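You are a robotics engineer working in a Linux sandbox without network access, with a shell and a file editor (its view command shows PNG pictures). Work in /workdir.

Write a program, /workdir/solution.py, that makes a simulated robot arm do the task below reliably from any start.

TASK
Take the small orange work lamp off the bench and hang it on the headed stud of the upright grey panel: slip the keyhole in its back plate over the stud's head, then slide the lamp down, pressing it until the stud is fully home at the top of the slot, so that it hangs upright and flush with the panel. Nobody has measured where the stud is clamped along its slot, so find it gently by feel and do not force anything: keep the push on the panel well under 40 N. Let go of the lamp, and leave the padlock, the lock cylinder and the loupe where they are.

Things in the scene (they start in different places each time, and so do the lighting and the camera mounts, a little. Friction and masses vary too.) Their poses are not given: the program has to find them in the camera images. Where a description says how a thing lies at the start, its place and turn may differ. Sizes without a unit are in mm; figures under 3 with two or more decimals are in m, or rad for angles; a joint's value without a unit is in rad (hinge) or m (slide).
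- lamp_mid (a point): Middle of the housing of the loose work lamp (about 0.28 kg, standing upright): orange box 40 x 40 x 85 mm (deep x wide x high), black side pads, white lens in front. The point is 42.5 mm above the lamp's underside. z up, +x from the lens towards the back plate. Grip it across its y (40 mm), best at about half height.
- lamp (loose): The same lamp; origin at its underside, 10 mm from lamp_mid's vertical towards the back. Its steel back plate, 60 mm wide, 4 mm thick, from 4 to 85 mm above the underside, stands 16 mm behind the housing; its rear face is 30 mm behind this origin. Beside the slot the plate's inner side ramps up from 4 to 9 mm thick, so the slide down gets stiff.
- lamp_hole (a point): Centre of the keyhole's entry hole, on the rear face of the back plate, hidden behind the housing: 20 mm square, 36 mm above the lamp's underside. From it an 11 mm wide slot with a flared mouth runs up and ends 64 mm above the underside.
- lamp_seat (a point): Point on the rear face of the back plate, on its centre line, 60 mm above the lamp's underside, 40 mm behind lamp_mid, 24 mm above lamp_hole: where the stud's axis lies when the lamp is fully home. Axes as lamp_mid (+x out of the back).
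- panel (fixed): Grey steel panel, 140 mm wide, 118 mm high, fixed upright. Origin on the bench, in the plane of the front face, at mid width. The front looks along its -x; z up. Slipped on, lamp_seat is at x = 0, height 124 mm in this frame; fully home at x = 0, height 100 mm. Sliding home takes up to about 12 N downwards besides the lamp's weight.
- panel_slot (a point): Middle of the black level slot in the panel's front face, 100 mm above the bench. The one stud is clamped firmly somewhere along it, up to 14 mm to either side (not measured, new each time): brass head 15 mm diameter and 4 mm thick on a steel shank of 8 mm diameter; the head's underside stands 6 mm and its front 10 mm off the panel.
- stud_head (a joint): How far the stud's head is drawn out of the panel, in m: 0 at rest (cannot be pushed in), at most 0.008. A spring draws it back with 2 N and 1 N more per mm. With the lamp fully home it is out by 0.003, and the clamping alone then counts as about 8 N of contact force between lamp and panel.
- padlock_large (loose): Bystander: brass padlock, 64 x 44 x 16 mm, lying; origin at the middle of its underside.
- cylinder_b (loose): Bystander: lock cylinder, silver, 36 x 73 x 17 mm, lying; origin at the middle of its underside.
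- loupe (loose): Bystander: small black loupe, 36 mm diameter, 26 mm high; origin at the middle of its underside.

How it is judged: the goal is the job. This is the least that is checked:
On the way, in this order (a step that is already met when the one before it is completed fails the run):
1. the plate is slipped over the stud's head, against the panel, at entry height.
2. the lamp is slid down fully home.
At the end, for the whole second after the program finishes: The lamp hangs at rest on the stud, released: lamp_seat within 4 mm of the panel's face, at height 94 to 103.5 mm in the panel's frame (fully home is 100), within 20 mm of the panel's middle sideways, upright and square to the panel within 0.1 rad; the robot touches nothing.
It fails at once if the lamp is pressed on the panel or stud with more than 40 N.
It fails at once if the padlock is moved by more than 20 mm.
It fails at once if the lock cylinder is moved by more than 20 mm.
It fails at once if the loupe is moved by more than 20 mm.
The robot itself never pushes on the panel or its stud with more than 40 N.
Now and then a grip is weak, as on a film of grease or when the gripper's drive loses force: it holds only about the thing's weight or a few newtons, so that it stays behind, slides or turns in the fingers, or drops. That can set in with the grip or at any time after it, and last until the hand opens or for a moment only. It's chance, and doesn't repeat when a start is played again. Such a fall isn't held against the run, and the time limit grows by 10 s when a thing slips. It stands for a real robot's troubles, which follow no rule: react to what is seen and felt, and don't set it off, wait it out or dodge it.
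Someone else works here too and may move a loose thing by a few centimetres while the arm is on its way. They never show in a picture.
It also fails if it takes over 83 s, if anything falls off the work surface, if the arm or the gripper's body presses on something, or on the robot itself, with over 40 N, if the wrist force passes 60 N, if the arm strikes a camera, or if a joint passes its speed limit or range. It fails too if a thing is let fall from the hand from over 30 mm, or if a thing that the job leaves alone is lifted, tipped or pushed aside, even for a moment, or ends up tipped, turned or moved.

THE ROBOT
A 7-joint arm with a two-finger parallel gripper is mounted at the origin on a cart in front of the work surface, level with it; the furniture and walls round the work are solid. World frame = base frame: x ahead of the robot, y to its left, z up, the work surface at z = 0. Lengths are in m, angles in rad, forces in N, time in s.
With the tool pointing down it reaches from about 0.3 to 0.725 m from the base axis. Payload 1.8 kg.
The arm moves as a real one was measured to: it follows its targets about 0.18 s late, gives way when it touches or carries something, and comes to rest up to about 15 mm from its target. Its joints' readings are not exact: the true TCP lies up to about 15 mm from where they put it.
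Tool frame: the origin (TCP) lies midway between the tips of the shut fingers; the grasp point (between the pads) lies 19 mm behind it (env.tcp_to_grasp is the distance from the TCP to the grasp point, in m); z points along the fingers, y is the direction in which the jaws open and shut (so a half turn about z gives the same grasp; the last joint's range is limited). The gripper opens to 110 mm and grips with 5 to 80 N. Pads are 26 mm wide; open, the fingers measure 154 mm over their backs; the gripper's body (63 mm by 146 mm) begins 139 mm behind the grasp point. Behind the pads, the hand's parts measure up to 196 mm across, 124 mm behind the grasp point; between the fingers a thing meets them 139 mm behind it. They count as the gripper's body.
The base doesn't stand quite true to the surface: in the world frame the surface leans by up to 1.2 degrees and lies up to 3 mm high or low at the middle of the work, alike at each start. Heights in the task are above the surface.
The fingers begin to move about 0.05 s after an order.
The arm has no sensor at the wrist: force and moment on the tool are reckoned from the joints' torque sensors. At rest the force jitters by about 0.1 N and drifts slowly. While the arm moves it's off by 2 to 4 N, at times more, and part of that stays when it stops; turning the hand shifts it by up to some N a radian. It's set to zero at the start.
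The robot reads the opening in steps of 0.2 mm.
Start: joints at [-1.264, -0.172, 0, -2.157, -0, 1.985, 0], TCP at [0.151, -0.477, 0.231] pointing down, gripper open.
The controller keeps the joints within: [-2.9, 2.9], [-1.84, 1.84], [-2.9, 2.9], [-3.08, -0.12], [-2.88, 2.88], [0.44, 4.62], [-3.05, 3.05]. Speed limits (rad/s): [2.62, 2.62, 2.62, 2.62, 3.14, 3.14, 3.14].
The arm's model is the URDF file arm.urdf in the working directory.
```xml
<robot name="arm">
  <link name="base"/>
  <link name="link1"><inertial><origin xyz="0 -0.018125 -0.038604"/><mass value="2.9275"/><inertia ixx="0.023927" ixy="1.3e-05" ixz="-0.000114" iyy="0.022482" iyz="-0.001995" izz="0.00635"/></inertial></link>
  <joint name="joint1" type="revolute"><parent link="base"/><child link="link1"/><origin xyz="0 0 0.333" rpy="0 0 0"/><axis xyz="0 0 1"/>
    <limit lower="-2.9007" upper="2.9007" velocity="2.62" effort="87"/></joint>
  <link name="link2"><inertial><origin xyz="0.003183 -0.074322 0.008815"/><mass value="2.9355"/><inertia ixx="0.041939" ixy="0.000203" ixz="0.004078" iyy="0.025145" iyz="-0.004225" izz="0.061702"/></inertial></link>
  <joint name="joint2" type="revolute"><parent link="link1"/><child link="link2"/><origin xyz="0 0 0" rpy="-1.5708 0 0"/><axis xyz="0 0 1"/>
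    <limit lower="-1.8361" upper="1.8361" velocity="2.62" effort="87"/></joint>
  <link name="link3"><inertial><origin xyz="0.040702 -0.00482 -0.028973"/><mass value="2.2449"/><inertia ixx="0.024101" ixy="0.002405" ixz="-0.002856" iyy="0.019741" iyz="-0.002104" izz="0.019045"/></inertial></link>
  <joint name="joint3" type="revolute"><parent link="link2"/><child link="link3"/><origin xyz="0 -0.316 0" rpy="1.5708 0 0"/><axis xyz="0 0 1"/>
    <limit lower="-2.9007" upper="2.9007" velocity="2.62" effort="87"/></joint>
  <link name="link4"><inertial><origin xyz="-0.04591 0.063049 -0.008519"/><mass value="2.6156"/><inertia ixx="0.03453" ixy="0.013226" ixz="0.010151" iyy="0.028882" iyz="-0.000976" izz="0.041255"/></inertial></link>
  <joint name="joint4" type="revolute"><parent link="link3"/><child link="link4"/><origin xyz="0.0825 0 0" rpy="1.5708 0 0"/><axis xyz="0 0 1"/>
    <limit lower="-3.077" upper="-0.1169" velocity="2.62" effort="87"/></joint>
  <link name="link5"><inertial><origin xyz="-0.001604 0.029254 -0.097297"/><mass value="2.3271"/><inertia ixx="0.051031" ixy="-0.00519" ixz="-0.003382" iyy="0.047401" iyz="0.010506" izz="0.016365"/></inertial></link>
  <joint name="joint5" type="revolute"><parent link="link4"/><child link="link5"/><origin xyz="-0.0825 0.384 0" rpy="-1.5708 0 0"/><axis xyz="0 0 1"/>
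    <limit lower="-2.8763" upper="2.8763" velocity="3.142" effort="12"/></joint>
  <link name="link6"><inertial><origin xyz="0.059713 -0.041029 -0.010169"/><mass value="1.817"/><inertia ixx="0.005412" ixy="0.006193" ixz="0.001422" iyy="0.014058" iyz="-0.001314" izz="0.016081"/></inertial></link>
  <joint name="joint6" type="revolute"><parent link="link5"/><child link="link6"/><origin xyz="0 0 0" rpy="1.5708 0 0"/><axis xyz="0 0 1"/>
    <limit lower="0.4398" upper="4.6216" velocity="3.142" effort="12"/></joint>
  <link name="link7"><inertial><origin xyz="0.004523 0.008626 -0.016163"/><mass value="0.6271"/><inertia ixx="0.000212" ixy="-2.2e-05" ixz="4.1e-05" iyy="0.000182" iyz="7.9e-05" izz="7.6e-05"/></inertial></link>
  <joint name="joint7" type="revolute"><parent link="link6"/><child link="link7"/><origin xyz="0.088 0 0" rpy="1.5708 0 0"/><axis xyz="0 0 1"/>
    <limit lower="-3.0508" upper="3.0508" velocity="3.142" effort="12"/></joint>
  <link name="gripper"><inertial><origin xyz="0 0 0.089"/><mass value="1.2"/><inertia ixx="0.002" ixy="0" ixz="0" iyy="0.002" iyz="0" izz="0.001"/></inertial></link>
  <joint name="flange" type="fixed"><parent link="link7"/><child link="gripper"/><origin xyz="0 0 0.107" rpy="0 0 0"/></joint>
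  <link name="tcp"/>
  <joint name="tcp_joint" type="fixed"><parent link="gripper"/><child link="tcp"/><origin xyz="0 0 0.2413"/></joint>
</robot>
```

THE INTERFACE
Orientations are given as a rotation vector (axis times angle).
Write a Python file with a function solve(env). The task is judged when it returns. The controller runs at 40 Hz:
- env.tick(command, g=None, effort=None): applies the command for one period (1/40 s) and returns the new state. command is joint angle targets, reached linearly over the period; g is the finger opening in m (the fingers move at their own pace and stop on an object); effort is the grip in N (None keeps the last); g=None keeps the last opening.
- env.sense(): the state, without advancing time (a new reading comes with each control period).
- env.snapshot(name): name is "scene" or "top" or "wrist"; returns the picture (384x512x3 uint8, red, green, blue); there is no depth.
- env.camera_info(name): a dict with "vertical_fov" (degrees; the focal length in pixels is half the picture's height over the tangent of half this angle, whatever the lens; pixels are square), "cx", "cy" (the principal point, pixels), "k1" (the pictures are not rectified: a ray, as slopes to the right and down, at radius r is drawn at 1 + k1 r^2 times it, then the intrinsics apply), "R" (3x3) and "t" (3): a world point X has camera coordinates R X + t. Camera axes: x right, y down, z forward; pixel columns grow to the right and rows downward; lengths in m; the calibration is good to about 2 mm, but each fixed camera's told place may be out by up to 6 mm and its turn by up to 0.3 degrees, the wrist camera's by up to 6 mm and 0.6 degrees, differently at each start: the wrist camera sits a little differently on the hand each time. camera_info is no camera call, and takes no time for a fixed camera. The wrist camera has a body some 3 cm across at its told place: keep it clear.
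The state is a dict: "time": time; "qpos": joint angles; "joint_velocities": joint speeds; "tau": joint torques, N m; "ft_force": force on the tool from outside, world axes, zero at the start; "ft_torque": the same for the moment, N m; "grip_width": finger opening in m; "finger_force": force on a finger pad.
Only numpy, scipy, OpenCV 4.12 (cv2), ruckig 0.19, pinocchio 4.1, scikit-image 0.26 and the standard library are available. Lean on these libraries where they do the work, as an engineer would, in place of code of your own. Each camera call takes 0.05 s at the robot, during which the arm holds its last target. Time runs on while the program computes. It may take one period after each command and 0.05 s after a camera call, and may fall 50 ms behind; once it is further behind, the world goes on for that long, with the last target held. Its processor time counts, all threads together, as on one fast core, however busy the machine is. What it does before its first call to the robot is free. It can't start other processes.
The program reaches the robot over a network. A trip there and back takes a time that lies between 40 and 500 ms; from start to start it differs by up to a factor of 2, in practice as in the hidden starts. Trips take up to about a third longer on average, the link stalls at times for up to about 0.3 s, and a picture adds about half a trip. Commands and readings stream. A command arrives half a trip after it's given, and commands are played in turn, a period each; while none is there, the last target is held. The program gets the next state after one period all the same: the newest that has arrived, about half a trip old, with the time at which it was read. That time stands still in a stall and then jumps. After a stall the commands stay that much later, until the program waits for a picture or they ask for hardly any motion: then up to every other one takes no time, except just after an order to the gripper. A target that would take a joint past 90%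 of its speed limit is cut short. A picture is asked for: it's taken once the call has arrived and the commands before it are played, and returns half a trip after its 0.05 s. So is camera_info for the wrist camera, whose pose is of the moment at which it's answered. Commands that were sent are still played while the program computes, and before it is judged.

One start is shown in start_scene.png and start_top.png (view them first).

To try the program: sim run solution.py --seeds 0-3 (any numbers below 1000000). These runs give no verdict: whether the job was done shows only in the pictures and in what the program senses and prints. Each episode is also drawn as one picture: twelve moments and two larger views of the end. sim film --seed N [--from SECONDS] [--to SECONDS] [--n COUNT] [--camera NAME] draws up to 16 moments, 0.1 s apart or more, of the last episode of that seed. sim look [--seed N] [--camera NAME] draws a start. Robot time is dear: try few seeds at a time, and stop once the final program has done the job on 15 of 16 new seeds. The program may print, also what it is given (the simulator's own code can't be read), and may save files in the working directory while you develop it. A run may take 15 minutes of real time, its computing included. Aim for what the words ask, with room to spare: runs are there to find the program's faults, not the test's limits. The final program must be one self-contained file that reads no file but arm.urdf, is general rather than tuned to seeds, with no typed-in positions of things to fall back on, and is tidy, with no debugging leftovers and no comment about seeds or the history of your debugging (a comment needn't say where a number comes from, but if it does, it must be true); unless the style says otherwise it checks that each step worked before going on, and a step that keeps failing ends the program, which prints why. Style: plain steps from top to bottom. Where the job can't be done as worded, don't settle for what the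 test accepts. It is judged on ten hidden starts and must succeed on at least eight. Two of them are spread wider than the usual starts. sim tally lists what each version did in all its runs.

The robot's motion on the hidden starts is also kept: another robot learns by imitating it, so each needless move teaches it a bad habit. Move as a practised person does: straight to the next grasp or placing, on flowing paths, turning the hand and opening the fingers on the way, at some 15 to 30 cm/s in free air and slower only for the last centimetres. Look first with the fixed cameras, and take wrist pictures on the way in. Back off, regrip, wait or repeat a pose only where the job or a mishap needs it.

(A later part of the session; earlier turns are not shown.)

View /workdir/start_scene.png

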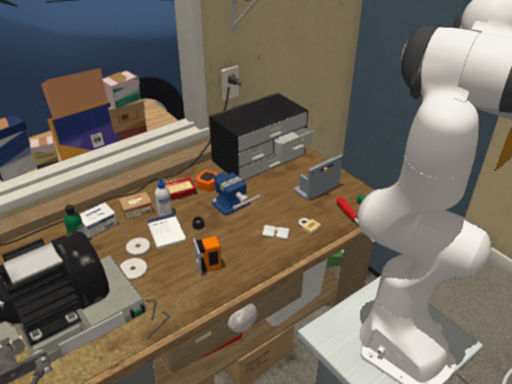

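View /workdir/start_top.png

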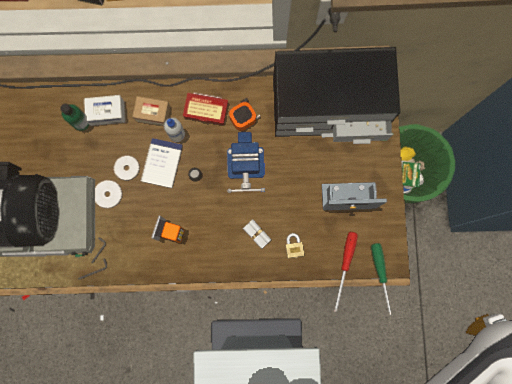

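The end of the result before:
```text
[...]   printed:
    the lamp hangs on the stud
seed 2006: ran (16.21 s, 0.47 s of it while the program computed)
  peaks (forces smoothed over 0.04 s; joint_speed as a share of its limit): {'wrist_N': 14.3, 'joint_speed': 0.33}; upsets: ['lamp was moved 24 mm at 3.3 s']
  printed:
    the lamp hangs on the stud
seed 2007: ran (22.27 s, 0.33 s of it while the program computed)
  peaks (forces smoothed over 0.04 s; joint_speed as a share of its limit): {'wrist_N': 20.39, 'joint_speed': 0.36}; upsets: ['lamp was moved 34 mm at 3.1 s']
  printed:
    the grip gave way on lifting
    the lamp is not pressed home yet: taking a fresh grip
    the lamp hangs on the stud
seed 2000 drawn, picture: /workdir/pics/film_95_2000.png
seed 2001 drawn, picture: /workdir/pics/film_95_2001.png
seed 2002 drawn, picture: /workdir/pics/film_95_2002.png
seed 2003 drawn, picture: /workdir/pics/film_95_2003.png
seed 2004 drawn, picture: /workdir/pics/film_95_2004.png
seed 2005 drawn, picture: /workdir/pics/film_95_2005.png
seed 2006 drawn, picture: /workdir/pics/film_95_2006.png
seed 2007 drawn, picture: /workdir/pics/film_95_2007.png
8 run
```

```bash
cd /workdir; sim run solution.py --seeds 2008-2015 | grep -v printed:; sed -n 415,800p solution.py
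```

View /workdir/pics/film_95_2007.png

```text
seed 2008: ran (20.67 s, 0.32 s of it while the program computed)
  peaks (forces smoothed over 0.04 s; joint_speed as a share of its limit): {'wrist_N': 15.51, 'joint_speed': 0.41}
    the grip gave way on lifting
    the lamp hangs on the stud
seed 2009: ran (20.37 s, 0.25 s of it while the program computed)
  peaks (forces smoothed over 0.04 s; joint_speed as a share of its limit): {'wrist_N': 18.8, 'joint_speed': 0.31}; upsets: ['lamp was moved 31 mm at 3.3 s']
    the lamp is not pressed home yet: taking a fresh grip
    the lamp hangs on the stud
seed 2010: ran (17.33 s, 0.24 s of it while the program computed)
  peaks (forces smoothed over 0.04 s; joint_speed as a share of its limit): {'wrist_N': 15.61, 'joint_speed': 0.33}
    the lamp hangs on the stud
seed 2011: ran (16.53 s, 0.24 s of it while the program computed)
  peaks (forces smoothed over 0.04 s; joint_speed as a share of its limit): {'wrist_N': 15.82, 'joint_speed': 0.32}; upsets: ['lamp was moved 30 mm at 3.2 s']
    the lamp hangs on the stud
seed 2012: ran (17.72 s, 0.23 s of it while the program computed)
  peaks (forces smoothed over 0.04 s; joint_speed as a share of its limit): {'wrist_N': 16.95, 'joint_speed': 0.5}
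    the lamp hangs on the stud
seed 2013: ran (17.78 s, 0.25 s of it while the program computed)
  peaks (forces smoothed over 0.04 s; joint_speed as a share of its limit): {'wrist_N': 15.59, 'joint_speed': 0.37}; upsets: ['lamp was moved 24 mm at 3.5 s']
    the lamp hangs on the stud
seed 2014: ran (16.45 s, 0.23 s of it while the program computed)
  peaks (forces smoothed over 0.04 s; joint_speed as a share of its limit): {'wrist_N': 15.26, 'joint_speed': 0.3}; upsets: ['lamp was moved 28 mm at 3.2 s']
    the lamp hangs on the stud
seed 2015: ran (19.56 s, 0.33 s of it while the program computed)
  peaks (forces smoothed over 0.04 s; joint_speed as a share of its limit): {'wrist_N': 15.75, 'joint_speed': 0.31}; upsets: ['lamp was moved 31 mm at 3.2 s']
    the lamp has slipped in the fingers
    the lamp hangs on the stud
seed 2008 drawn, picture: /workdir/pics/film_103_2008.png
seed 2009 drawn, picture: /workdir/pics/film_103_2009.png
seed 2010 drawn, picture: /workdir/pics/film_103_2010.png
seed 2011 drawn, picture: /workdir/pics/film_103_2011.png
seed 2012 drawn, picture: /workdir/pics/film_103_2012.png
seed 2013 drawn, picture: /workdir/pics/film_103_2013.png
seed 2014 drawn, picture: /workdir/pics/film_103_2014.png
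seed 2015 drawn, picture: /workdir/pics/film_103_2015.png
8 run
        return self.path.duration - self.time

    def still_to_go(self):
        return self.change * (1 - self.path.at_time(np.clip(self.time, 0, self.path.duration))[0][0])


class Arm:
    """Follows tool poses despite the joints' friction.  Moves that overlap in time add up, which
    rounds corners and lets a correction flow into a move that is under way."""

    def __init__(self, env):
        self.env = env
        self.model = pin.buildModelFromUrdf("arm.urdf")
        self.data = self.model.createData()
        self.tcp, self.flange = self.model.getFrameId("tcp"), self.model.getFrameId("gripper")
        self.state = env.sense()
        self.joints = self.state["qpos"].copy()
        self.goal, self.moves = self.coordinates(self.tool()), []
        self.opening, self.effort = self.state["grip_width"], 80.0
        self.weight = 0.0                   # of what the hand carries
        self.push = np.zeros(3)             # force to exert on top of that
        self.push_point = np.zeros(3)       # where it acts, in the tool frame
        self.yielding = np.zeros((0, 3))    # directions left to the contact, not to the servo
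        self.trim = np.zeros(7)             # integral of the joints' errors
        self.force, self.moment = np.zeros(3), np.zeros(3)  # smoothed readings

        self.lens = env.camera_info("wrist")
        self.mount = inv(self.tool()) @ inv(pose(self.lens["t"], self.lens["R"]))
        self.picture_times, self.trip = [], 0.0     # trip: there and back over the network
        self.sent = deque([self.joints])            # recent targets; the arm is due at the oldest

    def tool(self, joints=None):
        """Pose of the TCP, by the latest joint readings unless joints are given."""
        pin.framesForwardKinematics(self.model, self.data, self.state["qpos"] if joints is None else joints)
        return self.data.oMf[self.tcp].homogeneous

    def jacobian(self, joints, frame):
        return pin.computeFrameJacobian(self.model, self.data, joints, frame, pin.LOCAL_WORLD_ALIGNED)

    @staticmethod
    def coordinates(T):
        return np.r_[T[:3, 3], pin.rpy.matrixToRpy(T[:3, :3] @ DOWN)]

    def goal_after(self, previous, T):
        """Coordinates of T, turned from `previous` the way that the last joint has room for."""
        goal = self.coordinates(T)
        azimuth = np.arctan2(goal[1], goal[0])
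        goal[5] += 2 * np.pi * round((previous[5] - goal[5]) / (2 * np.pi))
        if abs(goal[5] - azimuth) > np.pi + (0.12 if abs(goal[5] - previous[5]) < 0.5 else 0):
            goal[5] -= 2 * np.pi * np.sign(goal[5] - azimuth)
        goal[5] = np.clip(goal[5], azimuth - WRIST_LIMIT, azimuth + WRIST_LIMIT)
        return goal

    def joints_for(self, place, joints):
        """Inverse kinematics from nearby joints, with the third joint kept at zero."""
        rotation = pin.rpy.rpyToMatrix(place[3:]) @ DOWN
        for _ in range(2):
            T = self.tool(joints)
            miss = np.r_[place[:3] - T[:3, 3], pin.log3(rotation @ T[:3, :3].T), -joints[2]]
            joints = joints + np.linalg.solve(np.vstack([self.jacobian(joints, self.tcp), THIRD_JOINT]), miss)
        return joints

    def joint_travel(self, poses):
        """How far the joints would turn to pass through the poses; infinite if they cannot."""
        goal, joints, travel = self.goal, self.joints, 0.0
        for T in poses:
            previous, goal = goal, self.goal_after(goal, T)
            if angle_between(T, pose(rotation=pin.rpy.rpyToMatrix(goal[3:]) @ DOWN)) > 0.01:
                return np.inf
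            count = 2 + int(np.abs((goal - previous) * [30, 30, 30, 8, 8, 8]).max())
            for place in np.linspace(previous, goal, count)[1:]:
                before, joints = joints, self.joints_for(place, joints)
                margin = np.minimum(joints - self.model.lowerPositionLimit, self.model.upperPositionLimit - joints)
                if margin.min() < 0.04 or np.abs(joints - before).max() > 0.35:
                    return np.inf
                travel += np.linalg.norm(joints - before)
        return travel

    def move(self, T, speed, via=None):
        """Start towards the tool pose T, past the point `via` if given."""
        goal = self.goal_after(self.goal, T)
        change = goal - self.goal
        if via is None:
            self.moves.append(Move(change, speed))
        else:
            lengths = np.linalg.norm([via - self.goal[:3], goal[:3] - via], axis=1)
            first = Move(np.r_[via - self.goal[:3], change[3:] * lengths[0] / lengths.sum()], speed)
            second = Move(change - first.change, speed)
            second.time = min(0.0, 0.6 - first.path.duration)
            self.moves += [first, second]
        self.goal = goal

    def planned(self):
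        return self.goal - sum(move.still_to_go() for move in self.moves)

    def halt(self):
        self.goal, self.moves = self.planned(), []

    def tick(self):
        for move in self.moves:
            move.time += DT
        self.moves = [move for move in self.moves if move.time_left() > 0]
        before, self.joints = self.joints, self.joints_for(self.planned(), self.joints)
        speeds = (self.joints - before) / DT
        J, rotation = self.jacobian(self.joints, self.tcp), self.tool(self.joints)[:3, :3]
        self.sent.append(self.joints)

        error = self.sent[0] - self.state["qpos"]
        along = self.yielding.T @ self.yielding @ J[:3] @ error
        error -= np.linalg.solve(np.vstack([J, THIRD_JOINT]), np.r_[along, np.zeros(4)])
        if np.abs(speeds).max() > 0.25:
            self.trim *= 0.95
        elif len(self.yielding) < 3:
            self.trim = np.clip(self.trim + 3 * DT * np.clip(error, -0.004, 0.004), -0.025, 0.025)
        torque = (0.9 * FRICTION * np.clip(speeds / 0.02 + error / 0.003, -1, 1) + TORQUE_BIAS
                  + J.T @ np.r_[self.push + self.weight * Z, np.cross(rotation @ self.push_point, self.push)])
        F = self.jacobian(self.joints, self.flange)
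        spring = np.diag(JOINT_SPRING) + (F.T * FLANGE_SPRING) @ F
        target = self.joints + LEAD * speeds + self.trim + np.linalg.solve(spring, torque)
        target = np.clip(target, self.model.lowerPositionLimit + 0.02, self.model.upperPositionLimit - 0.02)
        self.state = self.env.tick(target, self.opening, self.effort)
        self.force = self.force + 0.3 * (self.state["ft_force"] - self.force)
        self.moment = self.moment + 0.3 * (self.state["ft_torque"] - self.moment)

    def run(self, until_left=0.0, stop=None):
        """Play the moves until they have that many seconds left.  False if `stop` cut them short."""
        while any(move.time_left() > until_left for move in self.moves):
            self.tick()
            if np.linalg.norm(self.force) > FORCE_LIMIT:
                self.relax()
                raise Failed("the arm met an unexpected force")
            if stop is not None and stop():
                self.halt()
                return False
        return True

    def wait(self, seconds, until=lambda: False):
        """Go on for at most that long.  True if `until` came true first."""
        for _ in range(round(seconds / DT)):
            if until():
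                return True
            self.tick()
        return False

    def set_opening(self, width, seconds):
        for self.opening in np.linspace(self.opening, width, round(seconds / DT) + 1)[1:]:
            self.tick()

    def relax(self):
        """Stop pushing and take the present pose as the one to keep."""
        self.halt()
        self.move(self.tool(), SLOW)
        for self.push in np.linspace(self.push, np.zeros(3), 10):
            self.tick()
        self.yielding = np.zeros((0, 3))

    def snapshot_at_rest(self, name):
        """A picture, and from the time that it takes, how late the arm is going to be."""
        start, image = self.env.sense()["time"], self.env.snapshot(name)
        self.state = self.env.sense()
        self.picture_times.append(self.state["time"] - start)
        self.trip = np.clip((np.median(self.picture_times) - CAMERA_CALL) / 1.5, 0.04, 0.5)
        self.sent = deque(self.sent, maxlen=6 + round(self.trip / DT))
        return image

    def look(self):
        """A wrist picture, and the tool's pose when it was taken.  If the link stalled while the
        arm moved, that pose is not known, and the picture is taken again."""
        age = 0.9 * CAMERA_CALL + self.trip / 2
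        for _ in range(3):
            before, image = self.state, self.env.snapshot("wrist")
            after = self.state = self.env.sense()
            took = max(after["time"] - before["time"], age)
            self.sent.extend([self.joints] * round(took / DT))
            travel = np.linalg.norm(self.tool()[:3, 3] - self.tool(before["qpos"])[:3, 3])
            if age < took < 0.13 + 1.5 * self.trip or travel < 3 * MM:
                break
        path = CubicHermiteSpline([-took, 0], [before["qpos"], after["qpos"]],
                                  [before["joint_velocities"], after["joint_velocities"]])
        tool = self.tool(path(-age))
        return View(image, self.lens, tool @ self.mount), tool

    def correct_mount(self):
        """Shift the wrist camera's told place so that the open fingertips appear where they are."""
        view = View(self.snapshot_at_rest("wrist"), self.lens, self.mount)
        width, rays = self.state["grip_width"], []
        for side in (-1, 1):
            u, v = view.project(FINGER_CORNER + side * Y * width / 2).round().astype(int) - 14
            rows, columns = np.nonzero(cv2.medianBlur(view.saturation[v:v + 29, u:u + 29], 3) > 0.55)
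            if not len(rows):
                return
            tip = np.argmin(rows + 0.7 * side * columns)
            ray = view.rays(np.array([u + columns[tip], v + rows[tip]]))
            rays.append(ray / ray[2])
        error = view.eye + (rays[0] + rays[1]) / 2 * width / (rays[1][1] - rays[0][1]) - FINGER_CORNER
        if np.abs(error).max() < 9 * MM:
            self.mount = shifted(self.mount, -error)


# ------------------------------------------------------------------ the job

GRIP = np.array([-33, 0, -11]) * MM     # grasp point on the lamp, close to its centre of mass
LAMP_WEIGHT = 2.75
OPEN = 76 * MM
HOVER, LIFT = 90 * MM, 42 * MM          # above the grasp
ENTRY, HOME = 124 * MM, 100 * MM        # heights of lamp_seat on the panel
STAND_OFF, LINED_UP = 50 * MM, 19 * MM  # gaps between back plate and panel


class Job:
    """The steps of the job, and what is known so far about lamp, panel and stud."""

    def __init__(self, env):
        self.env, self.arm = env, Arm(env)
        self.grasp = pose(GRIP - env.tcp_to_grasp * Z, DOWN)    # the tool in the lamp's frame
        self.held = inv(self.grasp)                             # the lamp in the tool's frame
        self.bench = self.lamp = self.panel = None
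        self.stood = None                                       # grasp point where the lamp last stood
        self.stud, self.evidence = 0.0, np.zeros(len(SLOT))    # the stud's place along the slot

    def seat(self, joints=None):
        """Where lamp_seat is in the panel's frame, if the lamp has not moved in the hand."""
        return (inv(self.panel) @ self.arm.tool(joints) @ self.held)[:3, 3]

    def tool_for(self, gap, height=ENTRY, aside=0.0):
        """The tool pose that holds the lamp square to the panel, in front of the stud."""
        return self.panel @ pose([-gap, self.stud + aside, height]) @ inv(self.held)

    def hand_is_empty(self):
        return self.arm.state["grip_width"] < 33 * MM

    def head_is_in(self):
        return self.seat()[0] > -6.5 * MM

    def grip_is_lost(self):
        return self.arm.state["finger_force"] < 20 or self.hand_is_empty()

    def see_lamp_in_hand(self, view, tool, slide, tilt):
        """Measure the lamp in the hand; a Mishap if it has slid or tilted by more than allowed."""
        score, lamp = match(view, LAMP, [tool @ self.held], 0.012)
        lamp, quality = fit_edges(view, LAMP, lamp, IN_HAND, (PANEL, self.panel))
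        change = inv(tool @ self.held) @ lamp
        if score < 0.4 or quality < 0.6:
            raise Mishap("the lamp is not where it was gripped")
        self.held = inv(tool) @ lamp
        if np.linalg.norm(apply(change, GRIP) - GRIP) > slide or abs(change[0, 2]) > tilt:
            raise Mishap("the lamp has slipped in the fingers")

    def see_panel(self, view):
        """Measure the panel.  False if it is not seen clearly."""
        panel = match(view, PANEL, turned(self.panel, PANEL.centre, (-4, 0, 4)), 0.04)[1]
        panel, quality = fit_edges(view, PANEL, panel, STANDING)
        if quality > 0.6:
            self.panel = panel
        return quality > 0.6

    def see_stud(self, view):
        """Measure the panel, and add what this picture tells about the stud's place."""
        if not self.see_panel(view):
            return False
        self.evidence = self.evidence + stud_evidence(view, self.panel)
        self.stud = SLOT[self.evidence.argmax()]
        return True

    def see_standing_lamp(self, view):
        """Measure the lamp about where it is thought to stand.  False if it is not seen there."""
        for angles, reach in (((-10, 0, 10), 0.07), (range(0, 360, 12), 0.1)):
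            lamp = match(view, LAMP, turned(self.lamp, LAMP.centre, angles), reach)[1]
            score, lamp = match(view, LAMP, turned(lamp, LAMP.centre, (-5, 0, 5)), 0.01)
            lamp, quality = fit_edges(view, LAMP, lamp, STANDING)
            if score > 0.45 and quality > 0.65:
                self.lamp, self.stood = lamp, apply(lamp, GRIP)
                return True
        return False

    def see_lamp_on_panel(self):
        """Measure lamp and panel in one picture; returns lamp_seat in the panel's frame, or None."""
        view = self.arm.look()[0]
        self.see_panel(view)
        fits = []
        for height in sorted((HOME, (HOME + ENTRY) / 2, ENTRY), key=lambda h: abs(h - self.seat()[2])):
            guess = match(view, LAMP, [self.panel @ pose([0, self.stud, height])], 0.012)[1]
            fits.append(fit_edges(view, LAMP, guess, ON_PANEL, (PANEL, self.panel)))
            if fits[-1][1] > 0.9:
                break
        lamp, quality = max(fits, key=lambda fit: fit[1])
        if quality < 0.6:
            return None
        self.lamp = lamp
        return (inv(self.panel) @ lamp)[:3, 3]

    # -- steps

    def survey(self):
        """Find lamp and panel roughly with the fixed cameras."""
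        top, scene = (View(self.arm.snapshot_at_rest(name), self.env.camera_info(name)) for name in ("top", "scene"))
        self.arm.correct_mount()
        self.lamp = find_on_bench(top, scene, LAMP, ORANGE, SEAT_HEIGHT)
        self.panel = find_on_bench(top, scene, PANEL, GREY, 0)
        if self.lamp is None or self.panel is None:
            raise Failed(f"the fixed cameras do not show the {'lamp' if self.lamp is None else 'panel'}")
        self.bench, self.stood = BenchMap(top, self.lamp, self.panel), apply(self.lamp, GRIP)

    def reach_round_lamp(self):
        """Go over the lamp, look, and lower the open fingers on both sides of it."""
        arm = self.arm
        arm.opening = OPEN
        arm.move(shifted(self.lamp @ self.grasp, HOVER * Z), FAST)
        arm.run(0.25)
        if not self.see_standing_lamp(arm.look()[0]):
            raise Mishap("the lamp is not standing where it was")
        arm.move(shifted(self.lamp @ self.grasp, HOVER * Z), FAST)
        arm.run(0.4)
        arm.move(self.lamp @ self.grasp, SLOW)
        free = arm.force[2]
        if not arm.run(0.15, stop=lambda: arm.force[2] - free > 8):
            raise Mishap("a finger met something on the way down")

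    def centre_and_shut(self):
        """Check that the lamp is between the fingers, centre them and shut them.  Returns the turn
        by which the last joint's range keeps the hand from being square to the lamp."""
        arm = self.arm
        view, tool = arm.look()
        seen = self.see_standing_lamp(view)
        off = inv(self.lamp @ self.grasp) @ tool
        if not seen or abs(off[0, 3]) > 25 * MM or abs(off[1, 3]) > 14 * MM or off[0, 0] < 0.9:
            raise Mishap("the lamp is not between the fingers")
        arm.move(self.lamp @ self.grasp, SLOW)
        arm.run(0.2)
        self.shut_fingers()
        return (heading(self.lamp) - arm.goal[5] + np.pi) % (2 * np.pi) - np.pi

    def grip_lamp(self):
        """Grip the lamp squarely.  If the hand cannot turn far enough, turn the lamp a little first."""
        arm = self.arm
        askew = self.centre_and_shut()
        if abs(askew) > np.radians(2.5):
            twist = -np.degrees(askew) - 4 * np.sign(askew)
            self.lamp = turned(self.lamp, GRIP, [twist])[0]
            arm.move(turned(arm.tool(), np.zeros(3), [twist])[0], SLOW)
            arm.run()
            arm.wait(0.15)
            arm.set_opening(OPEN, 0.2)
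            self.centre_and_shut()
        self.held = inv(arm.tool()) @ self.lamp
        if self.grip_is_lost():
            raise Mishap("the fingers did not get a firm grip")

    def shut_fingers(self):
        self.arm.set_opening(34 * MM, 0.35)
        self.arm.opening = 0.0
        self.arm.wait(0.9, until=lambda: self.arm.state["finger_force"] > 60)

    def lift_lamp(self):
        """Lift it clear of the things on the bench and check that it came along."""
        arm = self.arm
        arm.weight = LAMP_WEIGHT
        tool = self.lamp @ inv(self.held)
        outline = apply(inv(self.panel) @ self.lamp, LAMP.edge_points)
        under_stud = outline[(np.abs(outline[:, 1]) < 25 * MM) & (np.abs(outline[:, 0]) < 15 * MM), 0]
        if len(under_stud):     # a dropped lamp may stand there
            tool = shifted(tool, 4 * MM * Z - (under_stud.max() + 16 * MM) * self.panel[:3, 0])
            arm.move(tool, SLOW)
            arm.run(0.1)
        arm.move(shifted(tool, LIFT * Z), SLOW)
        if not arm.run(0.15, stop=self.grip_is_lost):
            raise Mishap("the grip gave way on lifting")
        self.see_lamp_in_hand(*arm.look(), slide=5.5 * MM, tilt=0.04)

    def carry_to_panel(self):
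        """Carry the lamp in front of the panel, and find the stud on the way in."""
        arm = self.arm
        goal = self.tool_for(STAND_OFF)
        arm.move(goal, FAST, self.bench.way_round(arm.goal[:3], goal[:3, 3]))
        free = arm.force
        if not arm.run(0.25, stop=lambda: self.grip_is_lost() or np.linalg.norm(arm.force - free) > 20):
            raise Mishap("the grip gave way, or the lamp met something, on the way to the panel")
        for _ in range(3):
            view, tool = arm.look()
            self.see_lamp_in_hand(view, tool, slide=14 * MM, tilt=0.15)
            if self.see_stud(view):
                return
            arm.wait(0.4)
        raise Failed("the wrist camera does not show the panel")

    def line_up(self):
```

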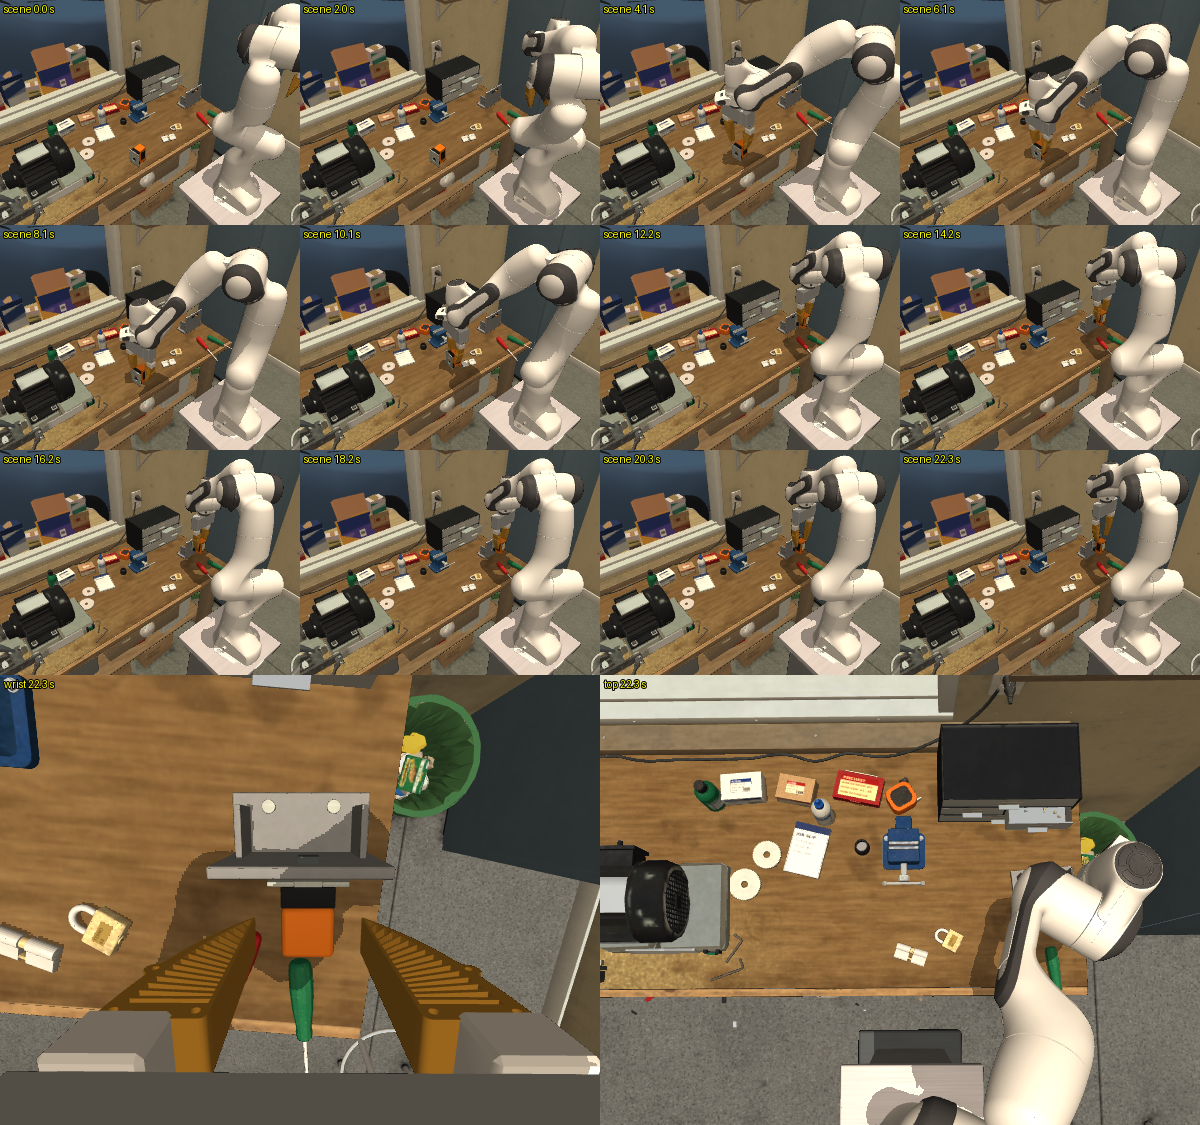

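```bash
cd /workdir; python3 - <<'E'
import cv2,glob,numpy as np
I=[]
for s in range(2000,2016):
    im=cv2.imread(glob.glob(f'pics/film_*_{s}.png')[0])[675:1050,100:520].copy();cv2.putText(im,str(s),(5,25),0,.8,(255,255,255),2);I.append(im)
cv2.imwrite('t.png',np.vstack([np.hstack(I[i:i+4]) for i in range(0,16,4)]))
E
a=$(sim film --seed 2001 --from 5.5 --to 14.5 --n 16 --camera wrist | cut -d' ' -f2); b=$(sim film --seed 2015 --from 5.5 --to 10 --n 16 --camera wrist| cut -d' ' -f2); c=$(sim film --seed 2009 --from 11.5 --to 16 --n 16 --camera wrist| cut -d' ' -f2); d=$(sim film --seed 2007 --from 14 --to 18.5 --n 16 --camera wrist| cut -d' ' -f2)
python3 -c "
import cv2,numpy as np
I=[cv2.imread(f) for f in '$a $b $c $d'.split()]
cv2.imwrite('s.png',np.vstack(I[:2]));cv2.imwrite('u.png',np.vstack(I[2:]))"; sim tally solution.py
```

View /workdir/t.png

View /workdir/s.png

View /workdir/u.png

```text
versions 1-3: 11 runs
version 4, dev.py: 4 runs, on seeds 0-3; peak wrist force 20 N, highest fall 0 mm, largest shift of a thing to be left alone 0 mm
version 5, dev.py: 6 runs, on seeds 0-5; peak wrist force 17 N, highest fall 0 mm, largest shift of a thing to be left alone 0 mm
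version 6, dev.py: 8 runs, on seeds 6-13; peak wrist force 21 N, highest fall 0 mm, largest shift of a thing to be left alone 0 mm
version 7, grab.py: 24 runs, on seeds 100-123; peak wrist force 0 N, highest fall 0 mm, largest shift of a thing to be left alone 0 mm
version 8, dev.py: 4 runs, on seeds 14-17; peak wrist force 17 N, highest fall 41 mm, largest shift of a thing to be left alone 8 mm
version 9, dev.py: 6 runs, on seeds 0-5; peak wrist force 20 N, highest fall 0 mm, largest shift of a thing to be left alone 0 mm
version 10, dev.py: 4 runs, on seeds 0-3; peak wrist force 7 N, highest fall 0 mm, largest shift of a thing to be left alone 0 mm
version 11, dev.py: 8 runs, on seeds 20-27; peak wrist force 50 N, highest fall 34 mm, largest shift of a thing to be left alone 2 mm
version 12, dev.py: 2 runs, on seeds 20,24; peak wrist force 17 N, highest fall 0 mm, largest shift of a thing to be left alone 0 mm
version 13, dev.py: 4 runs, on seeds 0-3; peak wrist force 18 N, highest fall 0 mm, largest shift of a thing to be left alone 0 mm
version 14, dev.py: 6 runs, on seeds 16,30-34; peak wrist force 16 N, highest fall 32 mm, largest shift of a thing to be left alone 7 mm
version 15, solution.py as it stands: 16 runs, on seeds 2000-2015; peak wrist force 20 N, highest fall 0 mm, largest shift of a thing to be left alone 0 mm
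```

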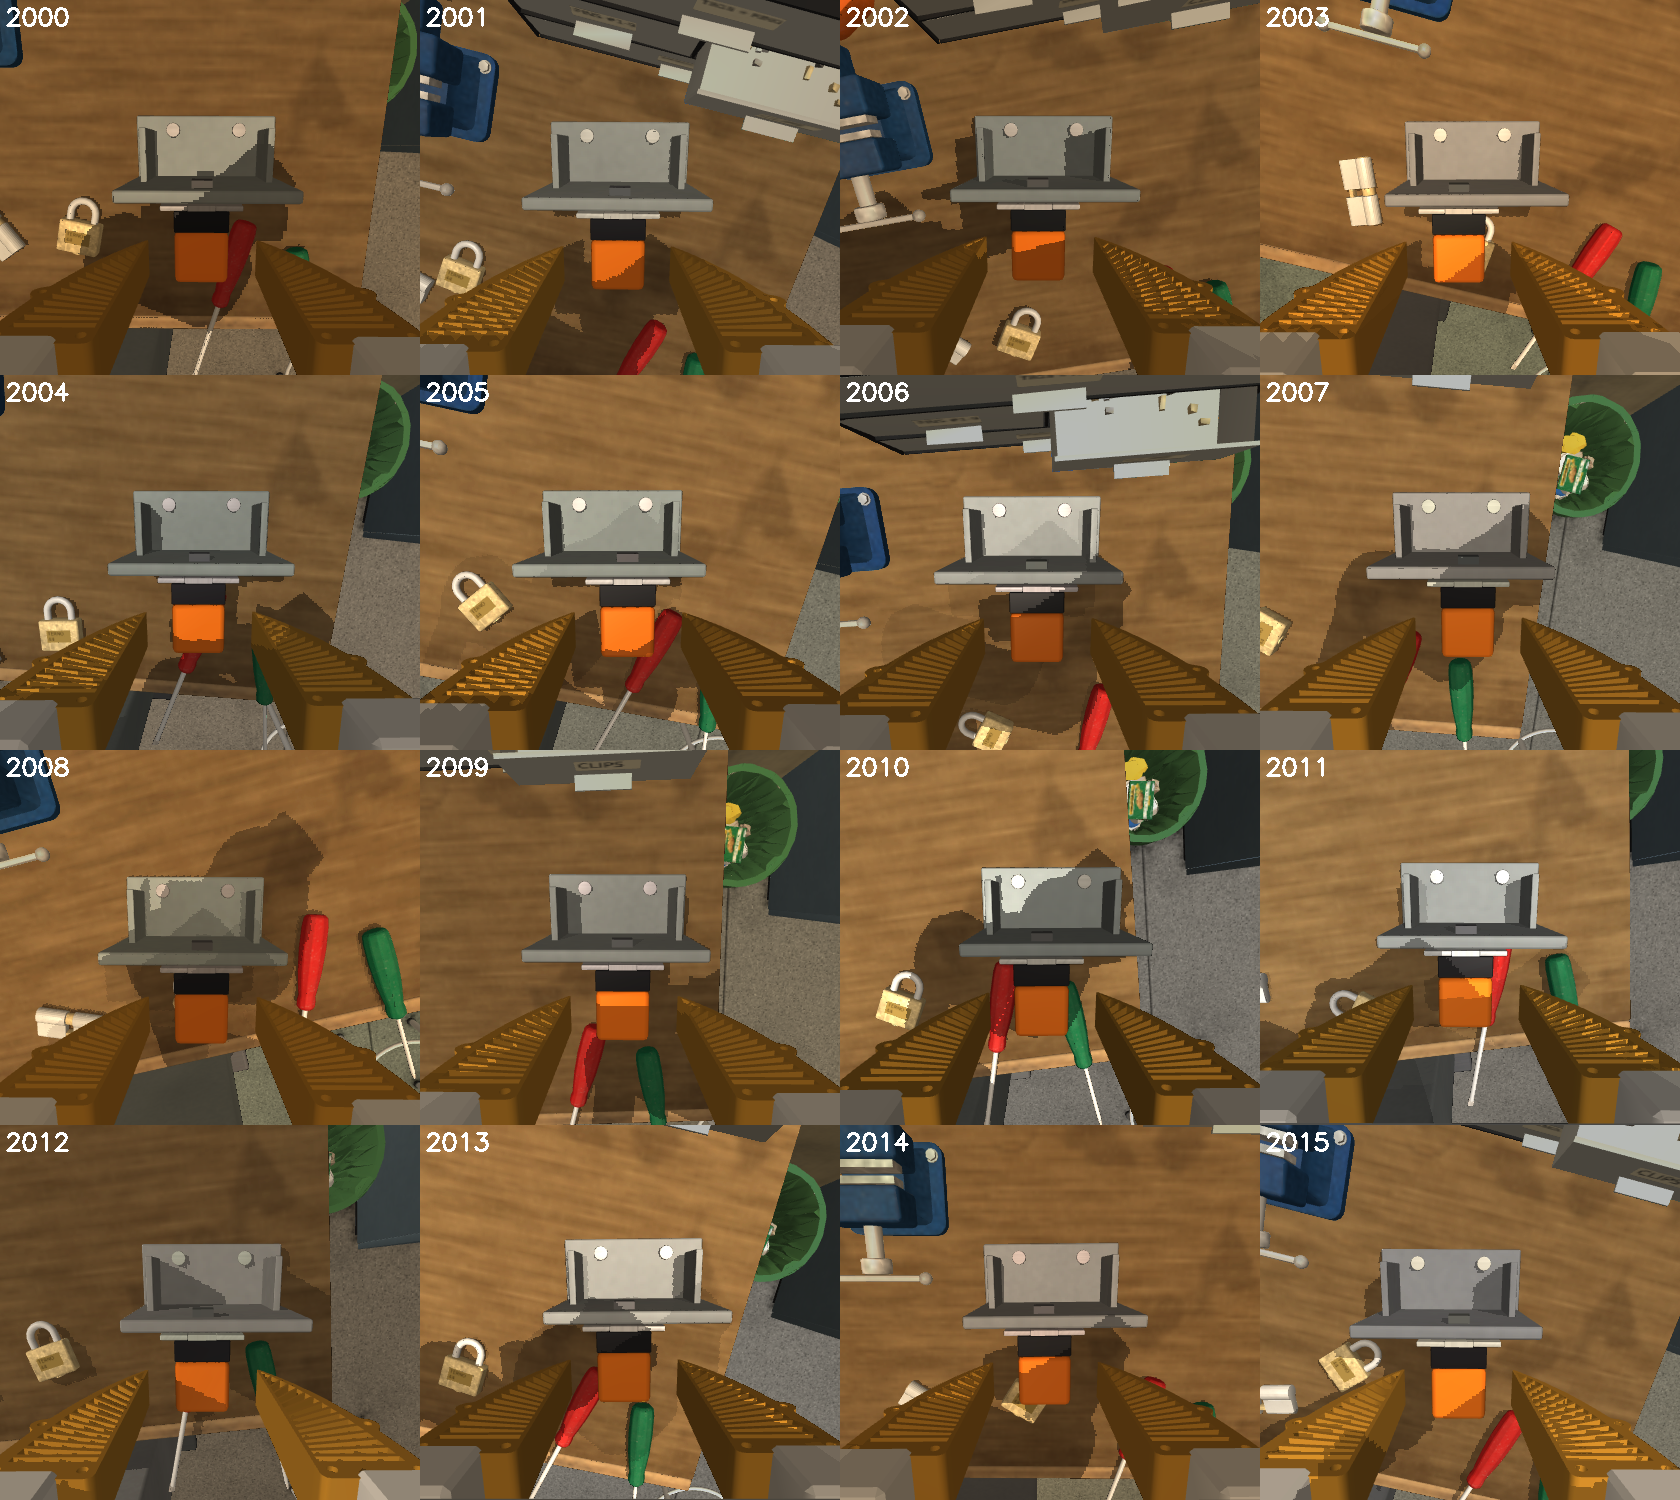

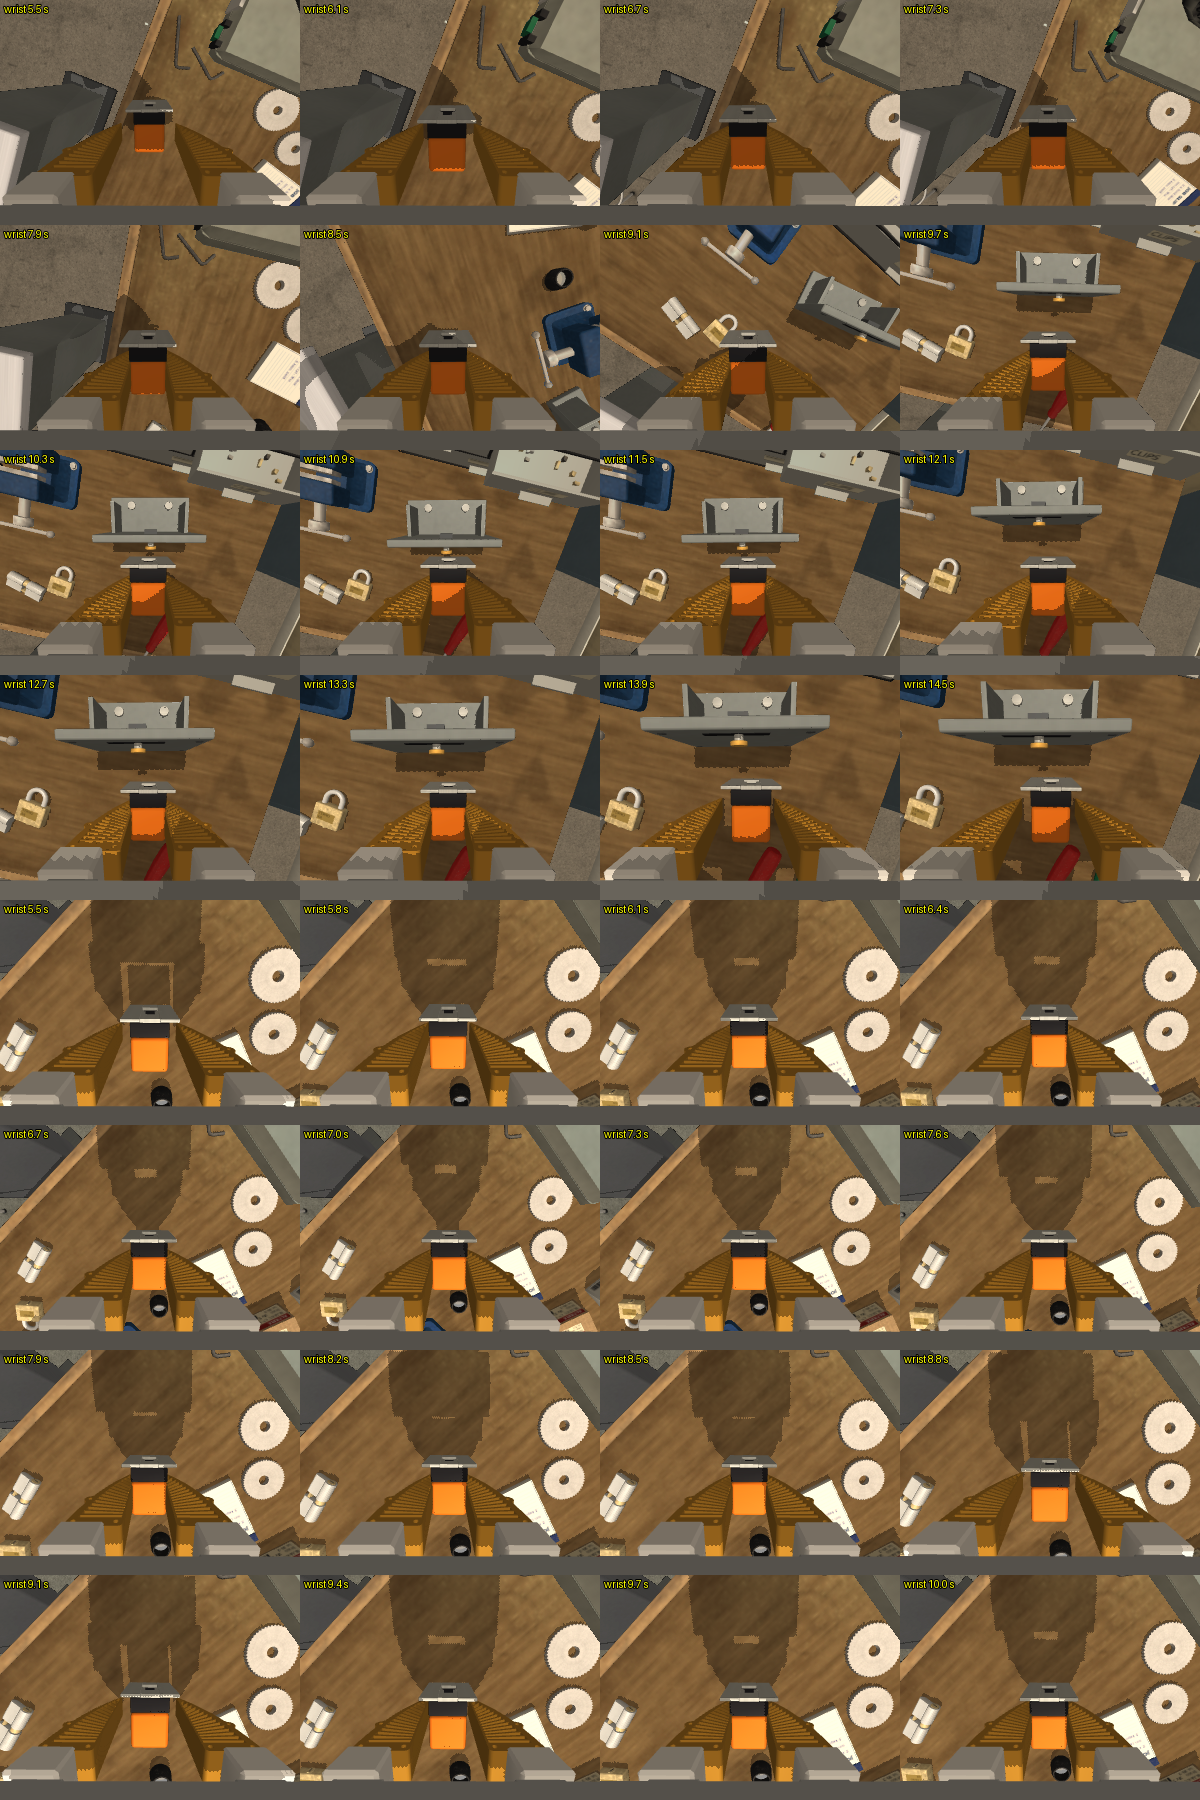

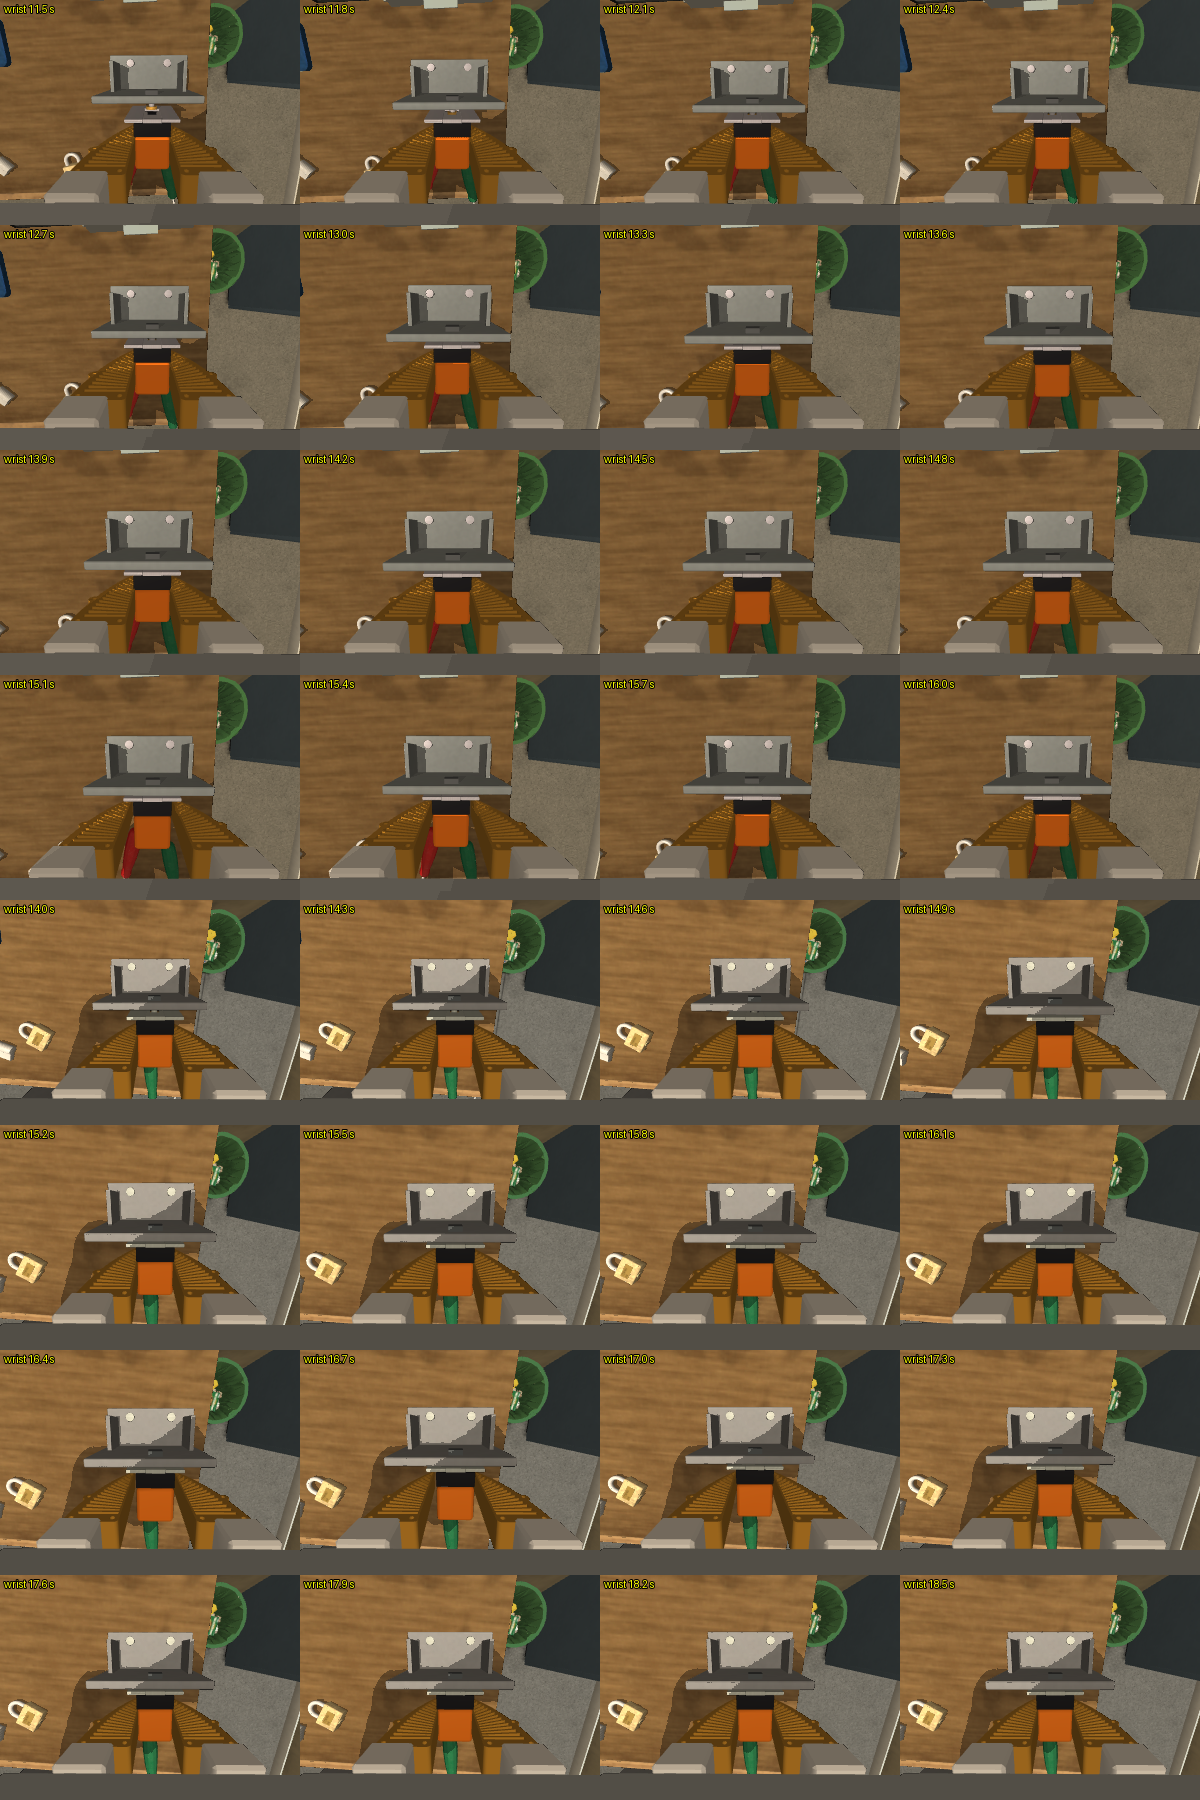

